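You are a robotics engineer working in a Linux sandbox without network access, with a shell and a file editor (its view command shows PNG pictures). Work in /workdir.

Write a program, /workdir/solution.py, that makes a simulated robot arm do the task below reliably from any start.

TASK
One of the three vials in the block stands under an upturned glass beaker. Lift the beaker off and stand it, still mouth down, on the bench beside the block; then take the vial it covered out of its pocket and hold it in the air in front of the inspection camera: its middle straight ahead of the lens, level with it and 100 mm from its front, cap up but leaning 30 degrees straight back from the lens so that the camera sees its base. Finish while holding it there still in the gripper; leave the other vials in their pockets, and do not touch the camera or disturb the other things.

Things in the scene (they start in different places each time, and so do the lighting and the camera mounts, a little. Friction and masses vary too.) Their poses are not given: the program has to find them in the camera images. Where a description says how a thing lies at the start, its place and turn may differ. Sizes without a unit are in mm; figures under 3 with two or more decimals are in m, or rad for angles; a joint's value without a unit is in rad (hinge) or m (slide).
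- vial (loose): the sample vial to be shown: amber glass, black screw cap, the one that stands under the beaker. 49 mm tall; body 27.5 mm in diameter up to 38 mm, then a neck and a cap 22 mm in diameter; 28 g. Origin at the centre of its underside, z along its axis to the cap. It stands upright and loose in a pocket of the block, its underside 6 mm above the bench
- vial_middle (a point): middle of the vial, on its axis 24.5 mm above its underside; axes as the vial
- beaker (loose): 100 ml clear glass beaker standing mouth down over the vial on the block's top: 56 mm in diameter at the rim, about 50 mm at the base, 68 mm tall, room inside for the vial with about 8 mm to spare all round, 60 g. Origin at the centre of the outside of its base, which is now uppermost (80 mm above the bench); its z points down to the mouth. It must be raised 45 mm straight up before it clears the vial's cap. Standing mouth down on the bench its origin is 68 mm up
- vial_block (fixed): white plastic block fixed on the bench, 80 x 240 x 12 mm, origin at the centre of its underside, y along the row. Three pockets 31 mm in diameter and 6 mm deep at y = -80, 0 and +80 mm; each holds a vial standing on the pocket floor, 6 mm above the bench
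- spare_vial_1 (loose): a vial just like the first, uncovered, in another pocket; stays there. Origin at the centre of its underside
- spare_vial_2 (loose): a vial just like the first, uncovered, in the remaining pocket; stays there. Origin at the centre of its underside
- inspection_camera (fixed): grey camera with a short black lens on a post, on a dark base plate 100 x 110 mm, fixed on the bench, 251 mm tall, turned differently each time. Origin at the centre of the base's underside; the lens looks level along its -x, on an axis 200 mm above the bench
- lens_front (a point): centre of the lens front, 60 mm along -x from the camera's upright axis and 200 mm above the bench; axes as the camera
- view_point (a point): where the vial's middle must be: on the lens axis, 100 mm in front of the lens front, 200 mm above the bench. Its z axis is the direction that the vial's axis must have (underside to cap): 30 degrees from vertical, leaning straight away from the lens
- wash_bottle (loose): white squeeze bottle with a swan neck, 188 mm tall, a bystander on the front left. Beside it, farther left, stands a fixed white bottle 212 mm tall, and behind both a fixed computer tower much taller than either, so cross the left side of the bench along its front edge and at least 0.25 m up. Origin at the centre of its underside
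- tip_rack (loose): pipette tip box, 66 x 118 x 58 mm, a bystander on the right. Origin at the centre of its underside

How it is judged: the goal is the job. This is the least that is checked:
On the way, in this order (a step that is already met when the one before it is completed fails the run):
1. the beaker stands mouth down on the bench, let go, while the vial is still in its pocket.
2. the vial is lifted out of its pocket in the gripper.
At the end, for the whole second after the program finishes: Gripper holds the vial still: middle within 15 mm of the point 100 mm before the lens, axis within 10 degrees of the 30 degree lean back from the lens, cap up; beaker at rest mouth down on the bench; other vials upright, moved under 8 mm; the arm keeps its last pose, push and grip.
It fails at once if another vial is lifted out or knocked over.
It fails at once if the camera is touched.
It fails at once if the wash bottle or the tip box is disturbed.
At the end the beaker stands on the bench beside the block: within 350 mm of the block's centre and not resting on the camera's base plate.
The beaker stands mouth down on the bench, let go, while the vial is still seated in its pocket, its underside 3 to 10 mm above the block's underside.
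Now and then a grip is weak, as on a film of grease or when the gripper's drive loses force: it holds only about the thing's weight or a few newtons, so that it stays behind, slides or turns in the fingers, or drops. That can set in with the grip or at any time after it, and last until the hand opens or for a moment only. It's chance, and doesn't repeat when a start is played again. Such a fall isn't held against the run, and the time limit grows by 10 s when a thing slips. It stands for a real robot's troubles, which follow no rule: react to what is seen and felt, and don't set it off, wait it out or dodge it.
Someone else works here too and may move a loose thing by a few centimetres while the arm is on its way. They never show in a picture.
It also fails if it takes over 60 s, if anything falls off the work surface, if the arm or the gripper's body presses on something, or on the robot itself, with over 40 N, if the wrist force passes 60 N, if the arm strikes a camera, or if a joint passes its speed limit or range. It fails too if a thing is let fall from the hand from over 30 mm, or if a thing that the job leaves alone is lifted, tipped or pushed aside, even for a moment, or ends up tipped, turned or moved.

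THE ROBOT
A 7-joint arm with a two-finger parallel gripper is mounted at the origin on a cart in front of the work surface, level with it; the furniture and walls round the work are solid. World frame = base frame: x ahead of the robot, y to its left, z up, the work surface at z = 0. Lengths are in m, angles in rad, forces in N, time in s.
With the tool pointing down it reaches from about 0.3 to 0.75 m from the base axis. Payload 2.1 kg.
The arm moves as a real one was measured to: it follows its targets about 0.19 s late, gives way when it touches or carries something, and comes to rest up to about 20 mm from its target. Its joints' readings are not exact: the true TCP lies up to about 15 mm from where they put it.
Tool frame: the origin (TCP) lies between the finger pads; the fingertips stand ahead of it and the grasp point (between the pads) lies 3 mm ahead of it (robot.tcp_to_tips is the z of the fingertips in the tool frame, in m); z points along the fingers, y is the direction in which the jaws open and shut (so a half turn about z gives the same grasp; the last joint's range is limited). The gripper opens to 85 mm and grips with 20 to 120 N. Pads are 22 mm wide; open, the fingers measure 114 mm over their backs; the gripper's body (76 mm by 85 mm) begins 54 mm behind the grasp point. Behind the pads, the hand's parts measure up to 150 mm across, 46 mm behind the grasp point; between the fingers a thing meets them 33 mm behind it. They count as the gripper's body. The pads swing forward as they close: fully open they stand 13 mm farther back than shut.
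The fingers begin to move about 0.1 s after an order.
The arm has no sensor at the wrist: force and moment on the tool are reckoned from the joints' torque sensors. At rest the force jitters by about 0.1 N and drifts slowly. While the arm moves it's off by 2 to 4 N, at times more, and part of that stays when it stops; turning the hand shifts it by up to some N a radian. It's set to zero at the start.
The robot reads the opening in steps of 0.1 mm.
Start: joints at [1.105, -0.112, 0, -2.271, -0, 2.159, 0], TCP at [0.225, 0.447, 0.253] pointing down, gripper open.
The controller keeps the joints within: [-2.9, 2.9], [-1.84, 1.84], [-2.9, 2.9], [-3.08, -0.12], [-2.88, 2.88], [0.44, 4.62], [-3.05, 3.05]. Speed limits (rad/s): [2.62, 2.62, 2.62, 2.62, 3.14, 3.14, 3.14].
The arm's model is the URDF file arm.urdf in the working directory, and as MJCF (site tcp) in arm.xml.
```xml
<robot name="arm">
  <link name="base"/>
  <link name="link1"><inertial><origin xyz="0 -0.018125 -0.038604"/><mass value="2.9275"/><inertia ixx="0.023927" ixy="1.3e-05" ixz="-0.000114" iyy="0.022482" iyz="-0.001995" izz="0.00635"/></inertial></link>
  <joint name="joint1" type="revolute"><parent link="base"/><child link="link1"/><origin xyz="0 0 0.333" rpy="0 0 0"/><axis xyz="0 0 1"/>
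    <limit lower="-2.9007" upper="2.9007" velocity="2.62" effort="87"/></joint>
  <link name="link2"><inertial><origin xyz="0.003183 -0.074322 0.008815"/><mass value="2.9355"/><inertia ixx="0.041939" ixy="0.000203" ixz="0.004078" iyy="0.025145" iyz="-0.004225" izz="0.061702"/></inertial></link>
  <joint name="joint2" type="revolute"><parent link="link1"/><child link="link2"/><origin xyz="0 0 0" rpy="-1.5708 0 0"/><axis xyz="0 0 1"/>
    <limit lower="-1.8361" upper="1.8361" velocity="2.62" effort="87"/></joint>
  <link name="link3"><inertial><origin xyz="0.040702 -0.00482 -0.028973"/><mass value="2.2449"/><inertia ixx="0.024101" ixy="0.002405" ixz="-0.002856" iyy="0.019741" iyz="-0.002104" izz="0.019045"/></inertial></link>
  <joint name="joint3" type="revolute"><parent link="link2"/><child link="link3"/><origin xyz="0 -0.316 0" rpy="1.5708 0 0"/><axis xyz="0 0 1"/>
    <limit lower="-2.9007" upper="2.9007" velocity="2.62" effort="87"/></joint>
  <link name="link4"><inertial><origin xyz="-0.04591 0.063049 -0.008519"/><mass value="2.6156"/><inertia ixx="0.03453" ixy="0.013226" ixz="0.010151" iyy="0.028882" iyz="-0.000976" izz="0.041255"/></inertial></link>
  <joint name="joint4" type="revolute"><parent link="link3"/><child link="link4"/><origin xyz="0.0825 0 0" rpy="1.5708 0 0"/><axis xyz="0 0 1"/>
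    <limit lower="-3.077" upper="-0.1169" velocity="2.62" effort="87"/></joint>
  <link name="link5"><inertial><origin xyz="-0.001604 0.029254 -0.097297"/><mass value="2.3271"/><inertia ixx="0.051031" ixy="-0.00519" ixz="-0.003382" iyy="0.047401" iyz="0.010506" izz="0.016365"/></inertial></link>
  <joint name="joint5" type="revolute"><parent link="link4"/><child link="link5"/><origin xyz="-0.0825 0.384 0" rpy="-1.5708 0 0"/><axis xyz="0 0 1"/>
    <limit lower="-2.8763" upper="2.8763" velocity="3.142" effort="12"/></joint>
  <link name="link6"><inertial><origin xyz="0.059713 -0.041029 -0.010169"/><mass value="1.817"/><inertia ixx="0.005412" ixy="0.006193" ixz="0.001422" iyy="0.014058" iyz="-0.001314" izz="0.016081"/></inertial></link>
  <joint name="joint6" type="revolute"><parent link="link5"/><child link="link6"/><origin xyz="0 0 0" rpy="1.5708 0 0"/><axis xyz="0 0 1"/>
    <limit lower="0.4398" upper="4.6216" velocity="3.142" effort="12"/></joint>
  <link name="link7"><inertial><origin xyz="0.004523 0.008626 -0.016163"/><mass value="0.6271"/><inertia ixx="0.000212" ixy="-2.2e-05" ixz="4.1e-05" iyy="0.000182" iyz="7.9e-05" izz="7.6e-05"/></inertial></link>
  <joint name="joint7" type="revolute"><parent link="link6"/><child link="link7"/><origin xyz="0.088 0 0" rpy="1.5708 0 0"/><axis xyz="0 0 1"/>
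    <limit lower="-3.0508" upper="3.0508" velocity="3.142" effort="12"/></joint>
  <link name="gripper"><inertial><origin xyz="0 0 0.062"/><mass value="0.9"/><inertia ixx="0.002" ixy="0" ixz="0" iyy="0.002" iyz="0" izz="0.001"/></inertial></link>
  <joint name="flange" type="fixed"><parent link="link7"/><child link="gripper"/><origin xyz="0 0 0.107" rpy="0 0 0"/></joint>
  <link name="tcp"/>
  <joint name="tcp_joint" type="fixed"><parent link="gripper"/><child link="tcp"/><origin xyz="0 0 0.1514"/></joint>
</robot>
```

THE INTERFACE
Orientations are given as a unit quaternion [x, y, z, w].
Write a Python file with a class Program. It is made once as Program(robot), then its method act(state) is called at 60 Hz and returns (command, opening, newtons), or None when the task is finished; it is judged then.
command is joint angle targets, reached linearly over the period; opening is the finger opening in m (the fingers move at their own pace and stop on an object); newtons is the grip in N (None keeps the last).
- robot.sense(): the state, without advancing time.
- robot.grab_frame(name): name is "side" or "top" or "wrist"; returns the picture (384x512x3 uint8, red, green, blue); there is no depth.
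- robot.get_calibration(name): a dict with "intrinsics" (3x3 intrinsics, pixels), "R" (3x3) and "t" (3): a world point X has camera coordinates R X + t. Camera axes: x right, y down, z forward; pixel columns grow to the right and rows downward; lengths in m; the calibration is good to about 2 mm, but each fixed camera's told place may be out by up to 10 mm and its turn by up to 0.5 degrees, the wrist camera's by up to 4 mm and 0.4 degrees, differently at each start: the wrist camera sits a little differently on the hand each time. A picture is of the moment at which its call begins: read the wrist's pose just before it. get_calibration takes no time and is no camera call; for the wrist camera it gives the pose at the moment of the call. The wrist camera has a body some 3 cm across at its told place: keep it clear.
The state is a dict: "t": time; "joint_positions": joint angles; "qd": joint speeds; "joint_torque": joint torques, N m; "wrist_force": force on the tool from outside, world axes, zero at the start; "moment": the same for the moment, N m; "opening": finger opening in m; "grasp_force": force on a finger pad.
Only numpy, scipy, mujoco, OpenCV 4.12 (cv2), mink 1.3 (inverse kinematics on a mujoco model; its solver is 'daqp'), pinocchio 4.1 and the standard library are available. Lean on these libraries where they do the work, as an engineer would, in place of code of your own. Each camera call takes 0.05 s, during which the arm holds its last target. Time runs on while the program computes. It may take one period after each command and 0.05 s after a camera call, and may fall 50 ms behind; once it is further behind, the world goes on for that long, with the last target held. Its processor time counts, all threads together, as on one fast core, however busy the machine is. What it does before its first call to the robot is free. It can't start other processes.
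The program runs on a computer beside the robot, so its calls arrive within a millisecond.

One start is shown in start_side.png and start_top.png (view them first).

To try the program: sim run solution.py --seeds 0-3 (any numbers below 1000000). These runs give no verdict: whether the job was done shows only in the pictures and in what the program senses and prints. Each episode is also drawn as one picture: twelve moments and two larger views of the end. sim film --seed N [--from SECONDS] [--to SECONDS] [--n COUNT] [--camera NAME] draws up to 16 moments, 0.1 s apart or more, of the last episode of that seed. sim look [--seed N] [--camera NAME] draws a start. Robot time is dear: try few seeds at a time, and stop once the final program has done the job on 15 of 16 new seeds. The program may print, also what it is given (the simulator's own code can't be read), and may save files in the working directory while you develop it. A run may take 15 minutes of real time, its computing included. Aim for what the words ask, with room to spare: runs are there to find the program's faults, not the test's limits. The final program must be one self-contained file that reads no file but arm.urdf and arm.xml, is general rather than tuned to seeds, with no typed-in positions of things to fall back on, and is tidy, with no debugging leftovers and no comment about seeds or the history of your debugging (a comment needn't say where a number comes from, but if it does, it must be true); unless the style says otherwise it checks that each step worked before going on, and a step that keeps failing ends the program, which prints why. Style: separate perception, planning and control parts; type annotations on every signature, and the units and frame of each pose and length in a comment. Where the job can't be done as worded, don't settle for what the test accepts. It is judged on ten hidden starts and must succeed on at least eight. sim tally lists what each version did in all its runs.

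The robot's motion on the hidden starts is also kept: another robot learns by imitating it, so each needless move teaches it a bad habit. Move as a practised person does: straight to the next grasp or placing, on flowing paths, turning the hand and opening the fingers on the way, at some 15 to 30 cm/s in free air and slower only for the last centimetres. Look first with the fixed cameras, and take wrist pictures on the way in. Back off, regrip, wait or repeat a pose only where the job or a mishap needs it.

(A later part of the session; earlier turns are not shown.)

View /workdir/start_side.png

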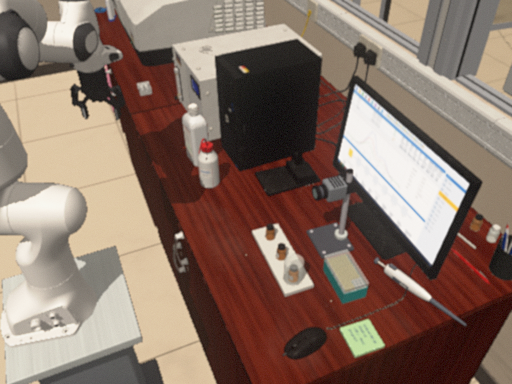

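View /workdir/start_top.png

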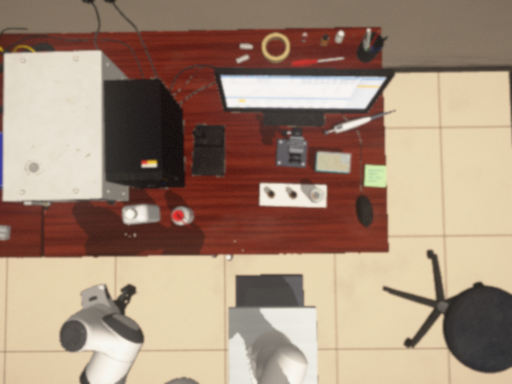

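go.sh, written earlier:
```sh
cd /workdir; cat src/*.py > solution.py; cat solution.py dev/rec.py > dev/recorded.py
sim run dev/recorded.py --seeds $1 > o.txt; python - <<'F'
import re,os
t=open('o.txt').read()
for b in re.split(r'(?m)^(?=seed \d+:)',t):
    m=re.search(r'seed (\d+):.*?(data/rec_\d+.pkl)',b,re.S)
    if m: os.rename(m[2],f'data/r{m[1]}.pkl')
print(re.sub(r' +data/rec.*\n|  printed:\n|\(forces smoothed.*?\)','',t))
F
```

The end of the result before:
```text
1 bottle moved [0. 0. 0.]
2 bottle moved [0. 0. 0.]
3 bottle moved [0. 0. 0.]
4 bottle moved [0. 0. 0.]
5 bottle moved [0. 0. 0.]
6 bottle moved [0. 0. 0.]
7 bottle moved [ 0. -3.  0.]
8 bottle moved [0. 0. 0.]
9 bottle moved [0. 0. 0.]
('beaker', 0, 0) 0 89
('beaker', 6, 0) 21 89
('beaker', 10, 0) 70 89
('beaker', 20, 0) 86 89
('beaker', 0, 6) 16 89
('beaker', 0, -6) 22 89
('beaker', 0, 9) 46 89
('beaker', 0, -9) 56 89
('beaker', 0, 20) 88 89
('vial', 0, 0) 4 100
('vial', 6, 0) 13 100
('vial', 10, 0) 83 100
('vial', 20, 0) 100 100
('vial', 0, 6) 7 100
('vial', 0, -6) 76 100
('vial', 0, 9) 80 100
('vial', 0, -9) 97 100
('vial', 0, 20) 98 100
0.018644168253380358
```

```bash
cd /workdir; python - <<'E'
s=open('dev/t3.py').read().split('pi=np.pi')[0]+'''
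pi=np.pi;th=VIAL;t=replace(th,outline=th.outline[24:],patches=());F=[fit_shifted(v,t,g,.006) for v,g in S[th]]
for h in np.arange(-.028,.016,.001):
    print('%.0f'%(h*1e3),['%.2f'%np.mean([likeness(v,replace(t,outline=ring(h,.0135,-pi*.85,-pi*.15,12)),f[0].middle[None],f[0].axis[None],True)[0] for (v,g),f in zip(S[th],F) if (distance(g.middle,v.camera.p)<.16)==c]) for c in(0,1)])
'''
open('dev/t5.py','w').write(s)
E
python dev/t5.py
```

```text
-28 ['0.40', '0.23']
-27 ['0.46', '0.29']
-26 ['0.52', '0.35']
-25 ['0.60', '0.41']
-24 ['0.66', '0.44']
-23 ['0.72', '0.48']
-22 ['0.75', '0.50']
-21 ['0.75', '0.49']
-20 ['0.72', '0.50']
-19 ['0.67', '0.53']
-18 ['0.62', '0.54']
-17 ['0.58', '0.52']
-16 ['0.57', '0.48']
-15 ['0.54', '0.43']
-14 ['0.48', '0.38']
-13 ['0.40', '0.29']
-12 ['0.31', '0.26']
-11 ['0.24', '0.24']
-10 ['0.21', '0.19']
-9 ['0.20', '0.19']
-8 ['0.19', '0.16']
-7 ['0.17', '0.14']
-6 ['0.14', '0.15']
-5 ['0.12', '0.17']
-4 ['0.16', '0.19']
-3 ['0.24', '0.24']
-2 ['0.30', '0.31']
-1 ['0.35', '0.36']
0 ['0.42', '0.37']
1 ['0.45', '0.35']
2 ['0.44', '0.26']
3 ['0.37', '0.13']
4 ['0.25', '0.03']
5 ['0.14', '0.01']
6 ['0.09', '0.03']
7 ['0.11', '0.06']
8 ['0.16', '0.08']
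9 ['0.20', '0.08']
10 ['0.21', '0.05']
11 ['0.21', '0.03']
12 ['0.18', '0.01']
13 ['0.14', '0.00']
14 ['0.11', '-0.02']
15 ['0.09', '-0.03']
```

```bash
cd /workdir; python - <<'E'
s=open('src/c_things.py').read()
s=s.replace('''flanks(-0.019, 0.008, 0.01375, 5),
''','''flanks(-0.019, 0.008, 0.01375, 5),
                        ring(-0.018, 0.0135, -2.7, -0.44, 7), ring(0.0005, 0.0135, -2.7, -0.44, 7),
''').replace("0.052, 0.5,","0.052, 0.46,")
open('src/c_things.py','w').write(s)
E
cat src/*.py > solution.py; OMP_NUM_THREADS=1 python dev/t4.py 1 2 3 4 5 6 7 8 9 | grep vial; sed -i 's/stayed + 0.09/stayed + 0.05/' solution.py;  OMP_NUM_THREADS=1 python dev/t4.py 1 2 3 4 5 6 7 8 9 | grep ', 0, 0'; cat src/*.py > solution.py
```

```text
('vial', 0, 0) 0 100
('vial', 6, 0) 13 100
('vial', 10, 0) 68 100
('vial', 20, 0) 100 100
('vial', 0, 6) 16 100
('vial', 0, -6) 47 100
('vial', 0, 9) 72 100
('vial', 0, -9) 88 100
('vial', 0, 20) 94 100
('beaker', 0, 0) 1 89
('vial', 0, 0) 1 100
```

```bash
cd /workdir; sed -i 's/stayed + 0.09/stayed + 0.08/' src/c_things.py; bash dev/go.sh 10-15; python dev/ends.py 10 11 12 13 14 15
```

View /workdir/pics/w.png

View /workdir/pics/p.png

```text
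seed 10: ran (13.62 s, 0.07 s of it while the program computed)
  peaks : {'wrist_N': 10.91, 'joint_speed': 0.38}
seed 11: ran (13.27 s, 0.07 s of it while the program computed)
  peaks : {'wrist_N': 9.62, 'joint_speed': 0.38}
seed 12: ran (13.02 s, 0.07 s of it while the program computed)
  peaks : {'wrist_N': 8.74, 'joint_speed': 0.39}
seed 13: ran (13.17 s, 0.07 s of it while the program computed)
  peaks : {'wrist_N': 10.14, 'joint_speed': 0.4}
seed 14: ran (22.07 s, 0.21 s of it while the program computed)
  peaks : {'wrist_N': 11.72, 'joint_speed': 0.41}
    14.8 s: the grip on the vial gave way, so it was stood on the bench
seed 15: ran (13.31 s, 0.12 s of it while the program computed)
  peaks : {'wrist_N': 11.59, 'joint_speed': 0.37}
seed 10 drawn, picture: /workdir/pics/film_32_10.png
seed 11 drawn, picture: /workdir/pics/film_32_11.png
seed 12 drawn, picture: /workdir/pics/film_32_12.png
seed 13 drawn, picture: /workdir/pics/film_32_13.png
seed 14 drawn, picture: /workdir/pics/film_32_14.png
seed 15 drawn, picture: /workdir/pics/film_32_15.png
6 run
```

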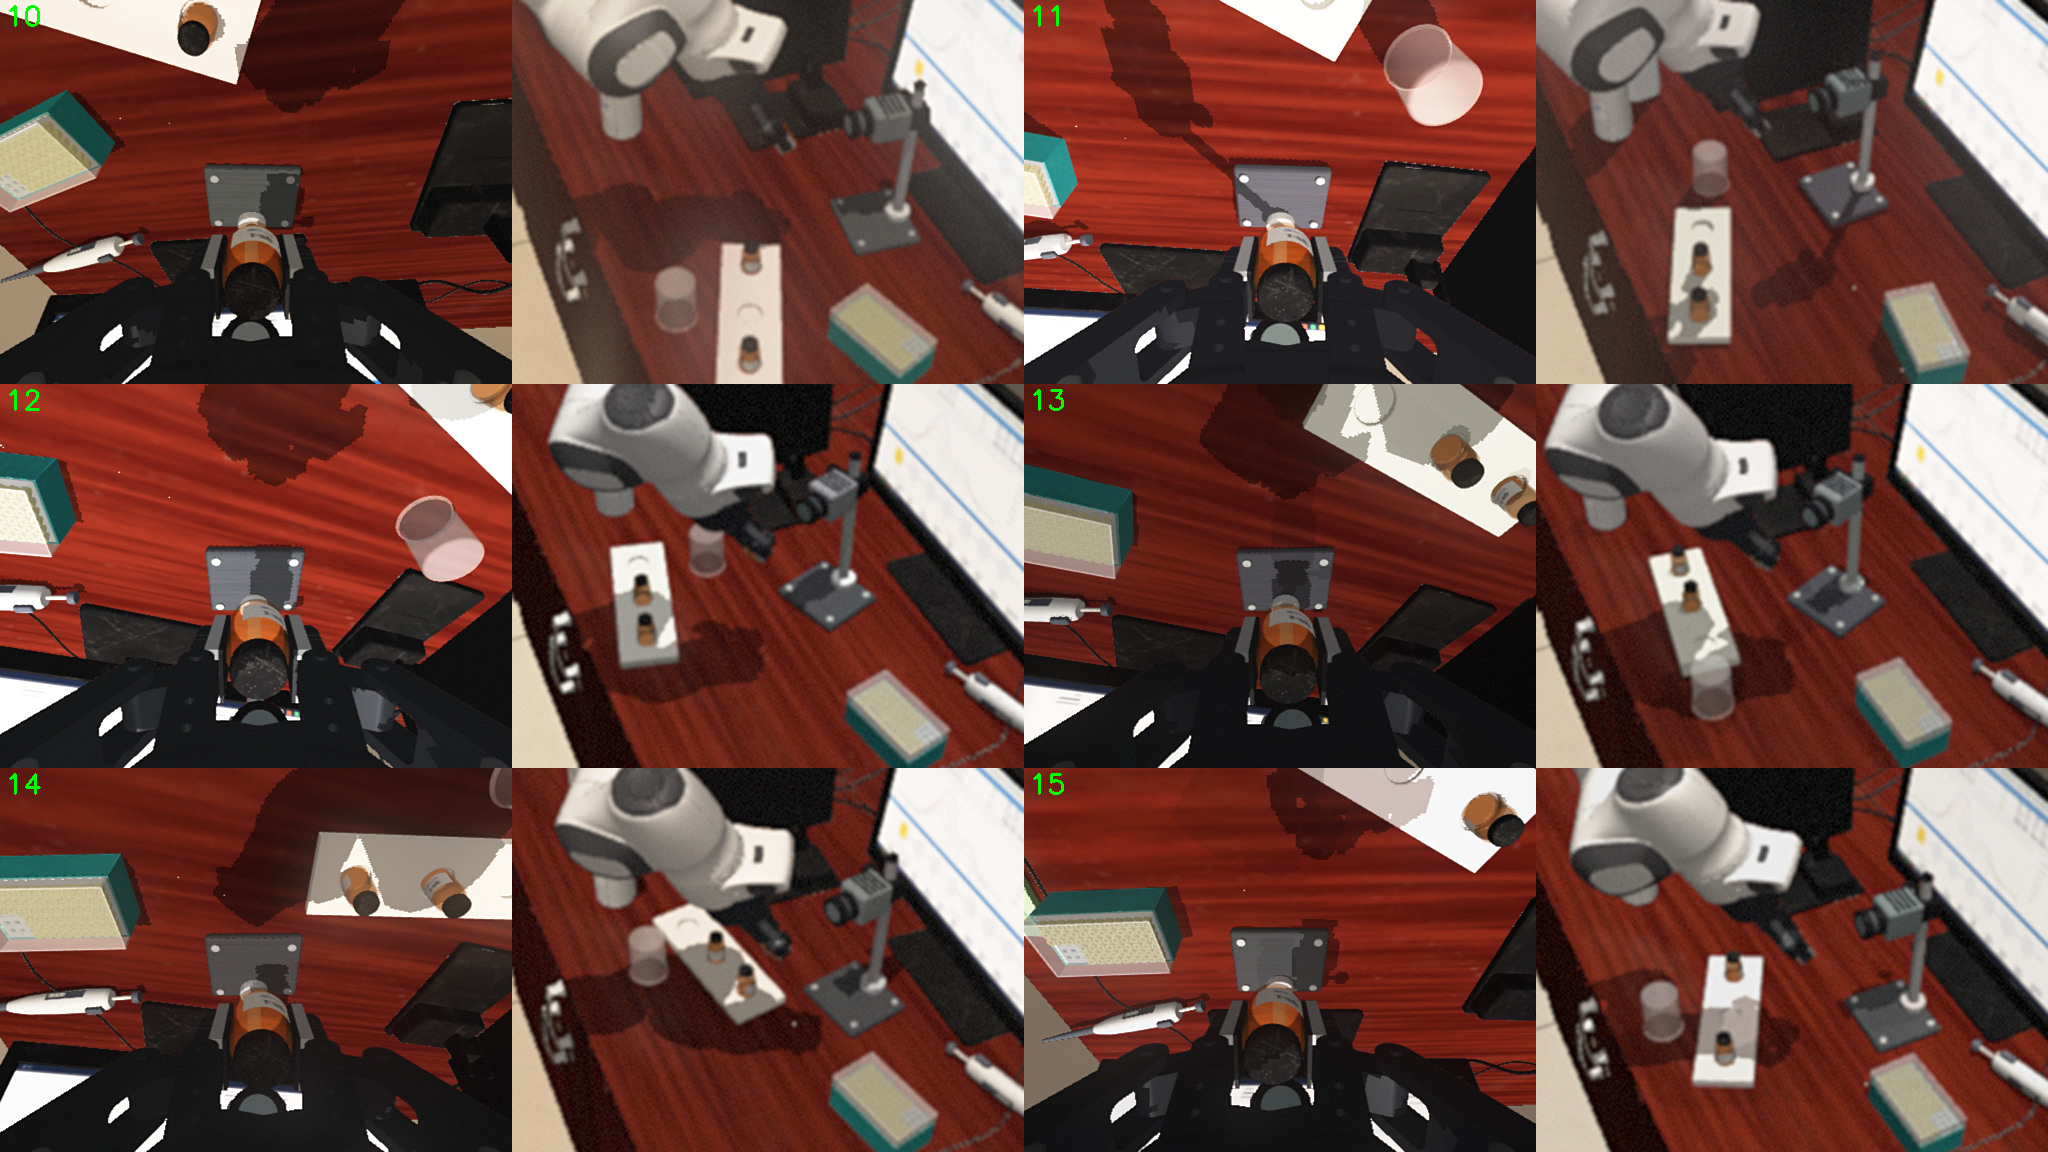

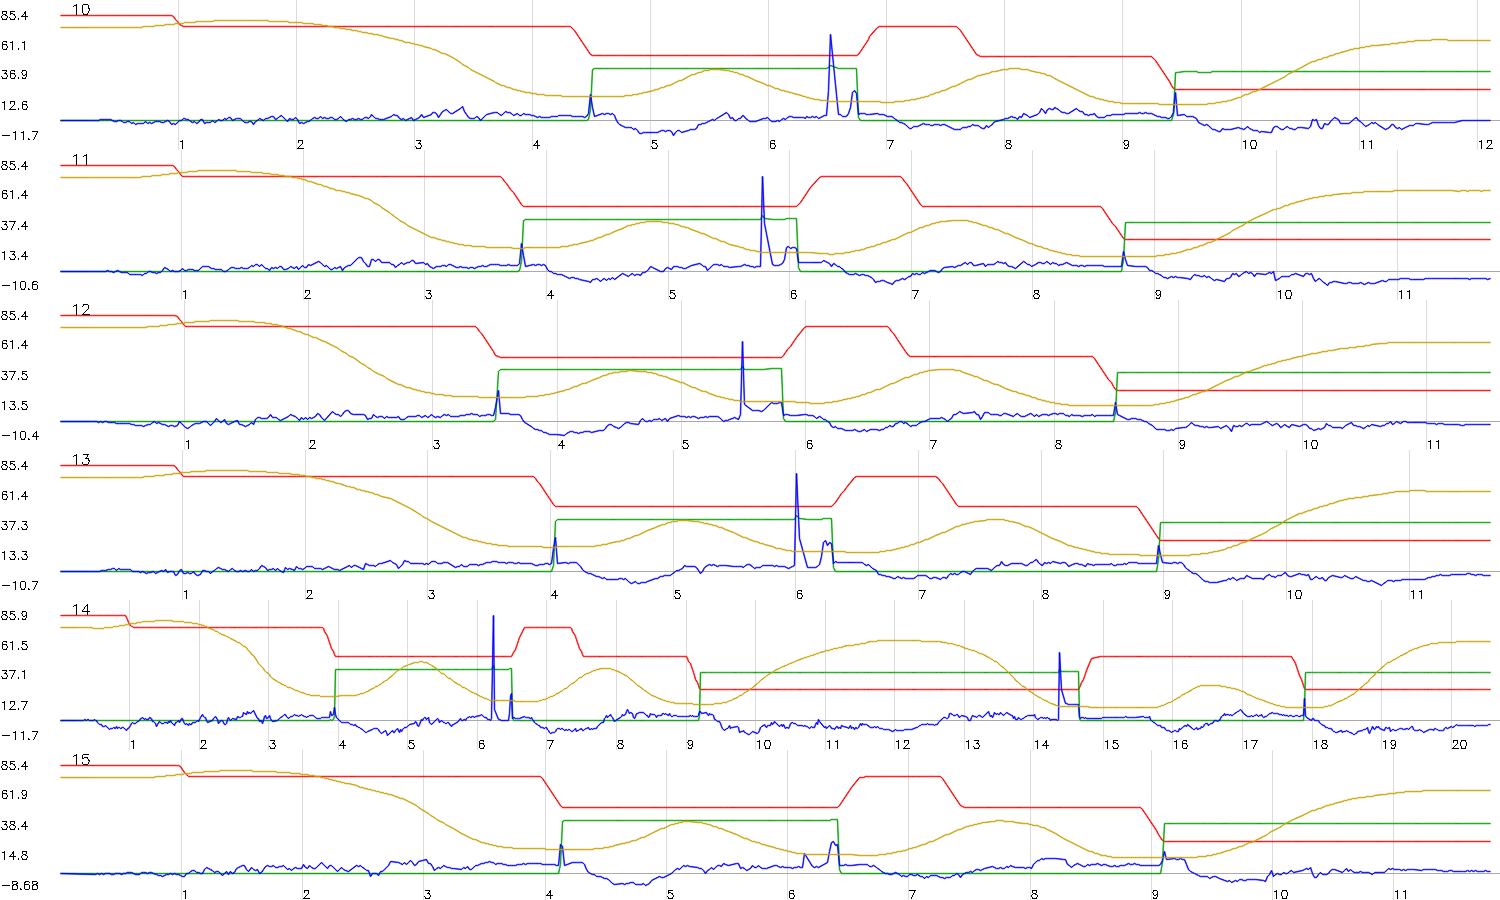

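```bash
cd /workdir; cat > dev/zoom.py <<'E'
from show import *
log,fr=load(sys.argv[1]);a,b=map(float,sys.argv[2:4])
sheet([cv2.putText(cv2.resize(f[3][170:350,186:326],None,fx=2,fy=2),'%.2f o%.1f f%.0f'%(f[1]['t'],f[1]['opening']*1e3,f[1]['grasp_force']),(5,20),0,.6,(0,255,0),2) for f in fr if a<f[1]['t']<b][:24],'pics/w.png',6)
E
python dev/zoom.py 14 9 15.5
```

View /workdir/pics/w.png

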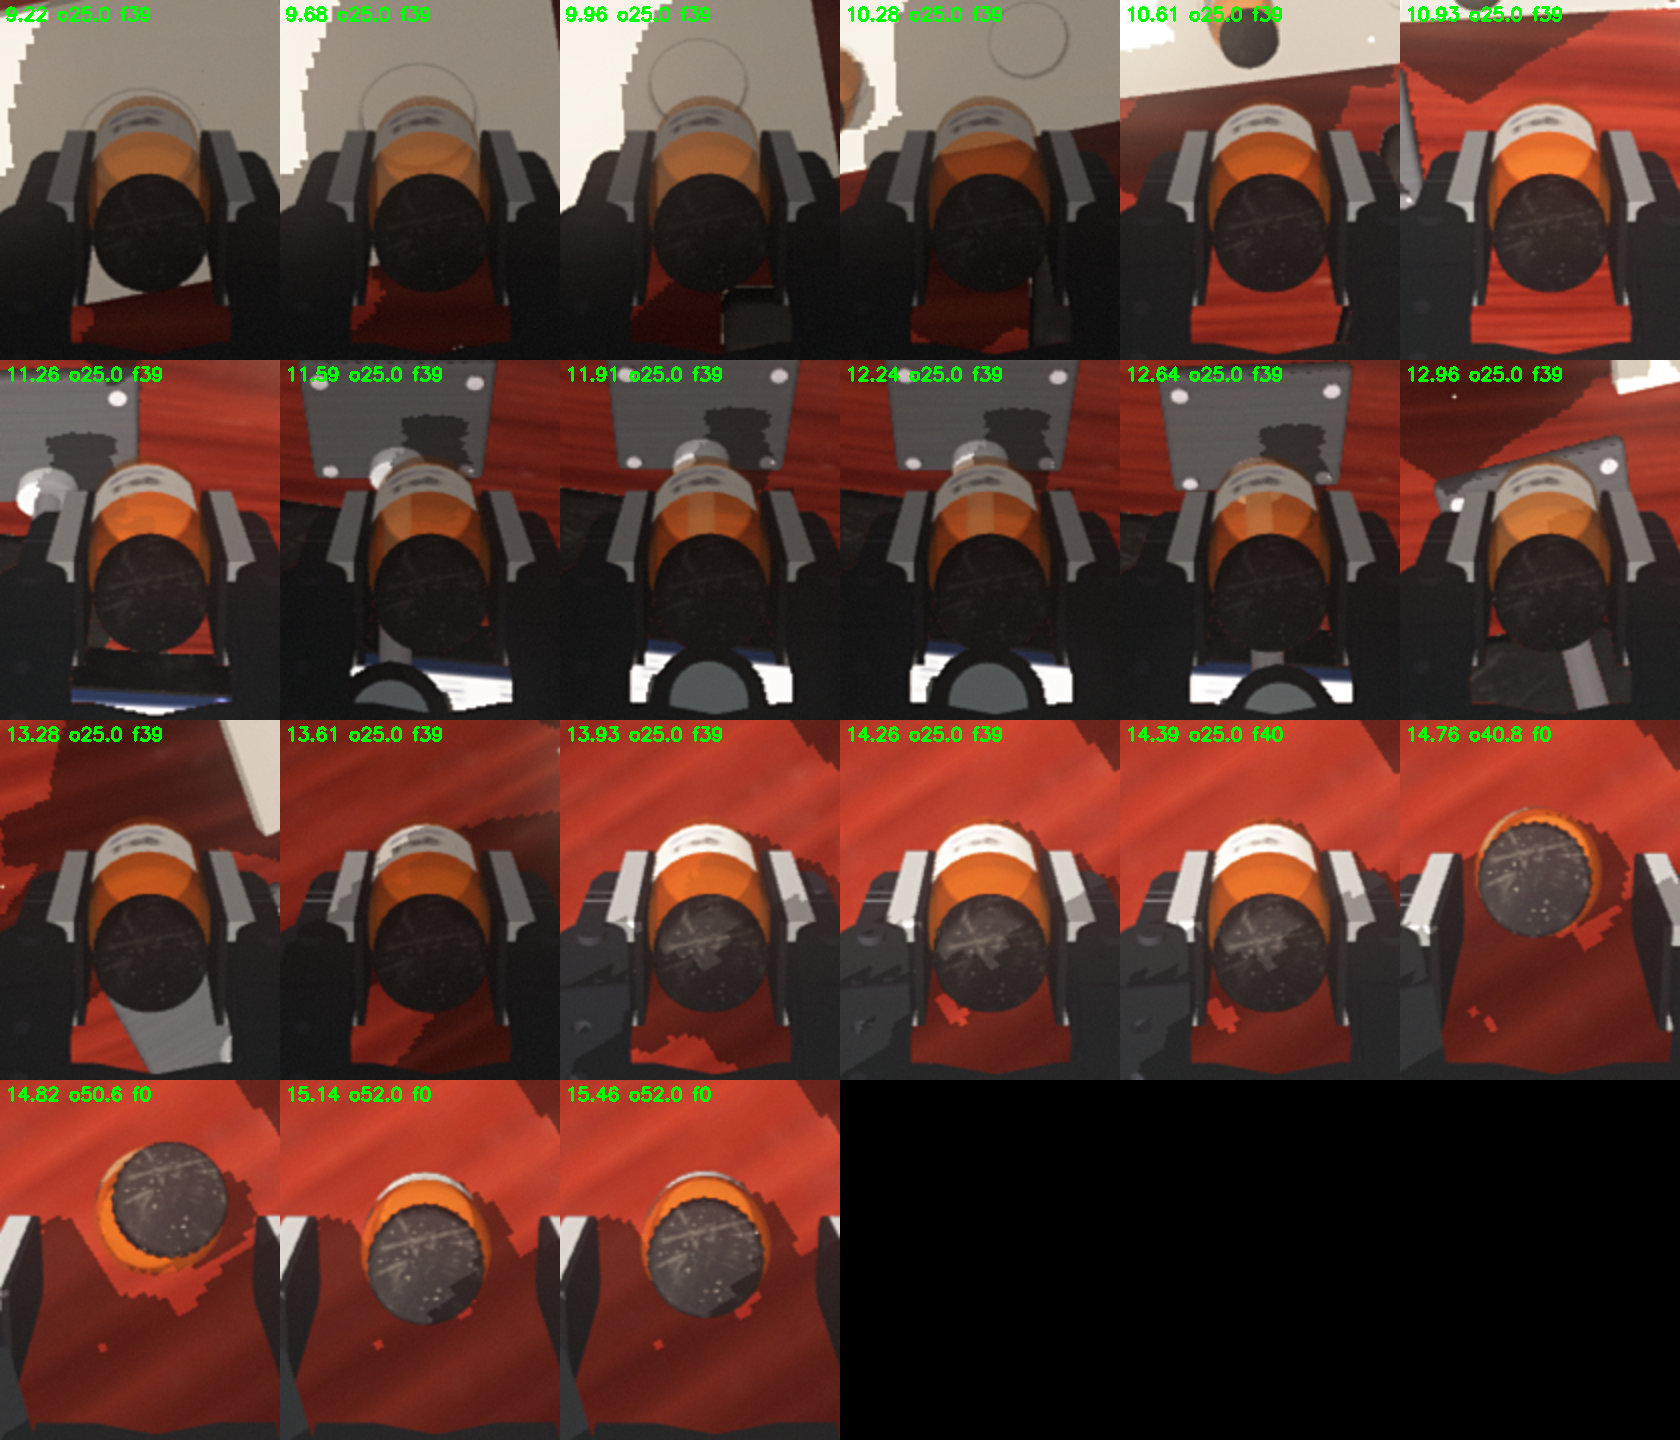

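```bash
cd /workdir; python - <<'E'
s=open('src/c_things.py').read()
s=s.replace('''def find_slip(''','''def image_shift(before: View, after: View, thing: Thing, at: Placement) -> int:
    """How far (px) either end of a gripped thing, at a placement (m, world) in one wrist view, is off in another."""
    towards_eye = unit(np.cross(at.axis, np.cross(before.camera.p - at.middle, at.axis)))
    ends = at.middle + np.outer([-0.38, 0.38], at.axis) * thing.height + 0.9 * thing.radius * towards_eye
    shifts = []
    for u, v in np.clip(np.rint(before.project(ends)).astype(int), 30, np.array(before.visible.shape[::-1]) - 30):
        match = cv2.matchTemplate(after.edges[True][v - 26:v + 26, u - 20:u + 20],
                                  before.edges[True][v - 12:v + 12, u - 20:u + 20], cv2.TM_CCOEFF_NORMED)
        shifts.append(abs(int(match.argmax()) - 14))
    return max(shifts)


def find_slip(''')
open('src/c_things.py','w').write(s)
s=open('dev/t4.py').read()
a=s.index("            for dz,da");s=s[:a]+'''            if n==0: v0,a0=v,held.moved(T)
            n+=1;R[s,th.name].append(str(image_shift(v0,v,th,a0))+('*' if find_slip(v,th,T,held) else ''))
for k in R: print(k,*R[k])
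'''
s=s.replace("held=None;b=","n=0;held=None;b=").replace("        if st['grasp_force']<5:","        if st['t']>14.5: break\n        if st['grasp_force']<5:")
open('dev/t6.py','w').write(s)
E
cat src/*.py > solution.py; python dev/t6.py $(seq 1 15) | grep -v 'moved \[0. 0. 0'
```

```text
7 bottle moved [ 0. -3.  0.]
14 bottle moved [0. 3. 0.]
(1, 'beaker') 0 5 0 9 1 1 0 0 0
(1, 'vial') 0 0 0 0 0 0 0 0 0
(2, 'beaker') 0 2 0 1 1 4 0 0 0 1
(2, 'vial') 0 0 0 0 0 0 0 0 0 0 0
(3, 'beaker') 0 2 0 13 0 3 0 0 0 0
(3, 'vial') 0 0 0 0 0 0 0 0 0 0 0 0 0
(4, 'beaker') 0 2 13 14 0 0 0 0 0 0
(4, 'vial') 0 0 0 0 0 0 0 0 0 0 0
(5, 'beaker') 0 2 1 14 0 0 0 0 0 0
(5, 'vial') 0 0 0 0 0 0 0 0 0 0 0
(6, 'beaker') 0 2 13 14 1 0 0 0 0 0
(6, 'vial') 0 0 0 0 0 0 0 0 0 0
(7, 'beaker') 0 3 0 0 1 0 0 0 0 0
(7, 'vial') 0 0 0 0 0 0 0 0 0 0 0
(8, 'beaker') 0 3 1 0 14 0 0 0 0 0
(8, 'vial') 0 0 0 0 0 0 0 0 0 0 0 0 0
(9, 'beaker') 0 2 13 14 0 14 0 0 1 1
(9, 'vial') 0 0 0 0 5 0 0 0 0 0 0
(10, 'beaker') 0 10 13 5 0 0 5
(10, 'vial') 0 0 0 0 0 0 0 0 0 0
(11, 'beaker') 0 11 12 12 6 6 6
(11, 'vial') 0 0 0 0 0 0 0 0 0 0 0
(12, 'beaker') 0 12 1 0 0 0 0 0
(12, 'vial') 0 0 0 0 0 0 0 0 0 0 0
(13, 'beaker') 0 9 0 7 0 0 1
(13, 'vial') 0 0 0 0 0 0 0 0 0 0
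(14, 'beaker') 0 1 13 6 1 0 0 0 0
(14, 'vial') 0 0 0 0 0 0 0 0 0 0 0 0 0 0 0 0 0
(15, 'beaker') 0 14 14 10 0 0 0 0
(15, 'vial') 0 0 0 0 0 0 0 0 0 0
```

```bash
cd /workdir; python - <<'E'
def sub(f,*pairs):
    s=open(f).read()
    for a,b in pairs:
        assert a in s,a
        s=s.replace(a,b)
    open(f,'w').write(s)
import inspect
sub('src/c_things.py',("tool: Pose, held: Placement) -> Placement | None:","tool: Pose, held: Placement, lead: float) -> Placement | None:"),
('if it has clearly slid or turned between the pads from held."""','between the pads, if its likeness there beats that at held by lead."""'),("stayed + 0.08","stayed + lead"),
("    outline: Array  #","    lead: float  # the gain in likeness from which it counts as having slipped\n    outline: Array  #"),("0.052, 0.46,","0.052, 0.46, 0.04,"),("0.076, 0.33,","0.076, 0.33, 0.08,"))
sub('src/f_task.py',("arm.tool, centred) or centred\n","arm.tool, centred, 0.1) or centred\n        self.last_seen = view, self.held.moved(arm.tool)\n"),
('''        slipped = find_slip(view, thing, self.arm.tool, self.held)
        self.held = slipped or self.held
        return view, self.feels_firm() and not slipped
''','''        before, at = self.last_seen
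        if image_shift(before, view, thing, at) >= 2:
            if slipped := find_slip(view, thing, self.arm.tool, self.held, thing.lead):
                self.held, self.last_seen = slipped, (view, slipped.moved(self.arm.tool))
                return view, False
        return view, self.feels_firm()
'''),
("thing was gripped\n","thing was gripped\n        self.last_seen: tuple[View, Placement] | None = None  # the picture that held is based on, and the thing in it\n"),
("arm.travelled > SHAFT)","arm.travelled > 1.5 * SHAFT)"))
sub('src/d_plan.py',("PRESS = 0.003","PRESS = 0.0015"),("NEAR_SPEED = 0.05","NEAR_SPEED = 0.035"),("NEAR_SPEED + 2.0 * s,","NEAR_SPEED + 2.5 * s,"),("NEAR_SPEED + 2.0 * s[","NEAR_SPEED + 2.5 * s["))
open('dev/ed.py','w').write('''def sub(f,*pairs):
    s=open(f).read()
    for a,b in pairs:
        assert a in s,a
        s=s.replace(a,b)
    open(f,'w').write(s)
''')
sub('dev/rec.py',("        s._log.append(","""        if _FAULT:
            which,T,D,gap=_FAULT
            if not hasattr(s,'_t0') and st['grasp_force']>20 and (st['opening']<.04)==(which=='v'): s._t0=st['t'];s._o=st['opening']
            if hasattr(s,'_t0') and T<st['t']-s._t0<T+D:
                if c[1]>0: s._t0=-99
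                else: c=(c[0],s._o+gap,c[2])
        s._log.append("""))
sub('dev/go.sh',("> dev/recorded.py","> dev/recorded.py; echo \"_FAULT=${2:-None}\" >> dev/recorded.py"))
E
bash dev/go.sh 16 "('b',.15,9,.004)"; bash dev/go.sh 17 "('v',.15,9,.004)";  bash dev/go.sh 18 "('b',1.25,.25,.006)"; bash dev/go.sh 19 "('v',1.2,.2,.006)"
```

```text
seed 16: ran (15.3 s, 0.15 s of it while the program computed)
  peaks : {'wrist_N': 5.78, 'joint_speed': 0.42}
    5.6 s: the beaker slipped as it was lifted
seed 16 drawn, picture: /workdir/pics/film_33_16.png
1 run

seed 17: ran (17.7 s, 0.15 s of it while the program computed)
  peaks : {'wrist_N': 5.93, 'joint_speed': 0.42}
    10.6 s: the vial slipped as it was lifted
    12.4 s: the vial slipped as it was lifted
seed 17 drawn, picture: /workdir/pics/film_34_17.png
1 run

seed 18: ran (13.13 s, 0.07 s of it while the program computed)
  peaks : {'wrist_N': 25.16, 'joint_speed': 0.41}
seed 18 drawn, picture: /workdir/pics/film_35_18.png
1 run

seed 19: ran (23.77 s, 0.62 s of it while the program computed)
  peaks : {'wrist_N': 6.75, 'joint_speed': 0.4}
    10.9 s: the vial is gone from the hand
    14.9 s: the vial is not where it was
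    18.0 s: the vial slipped as it was lifted
seed 19 drawn, picture: /workdir/pics/film_36_19.png
1 run
```

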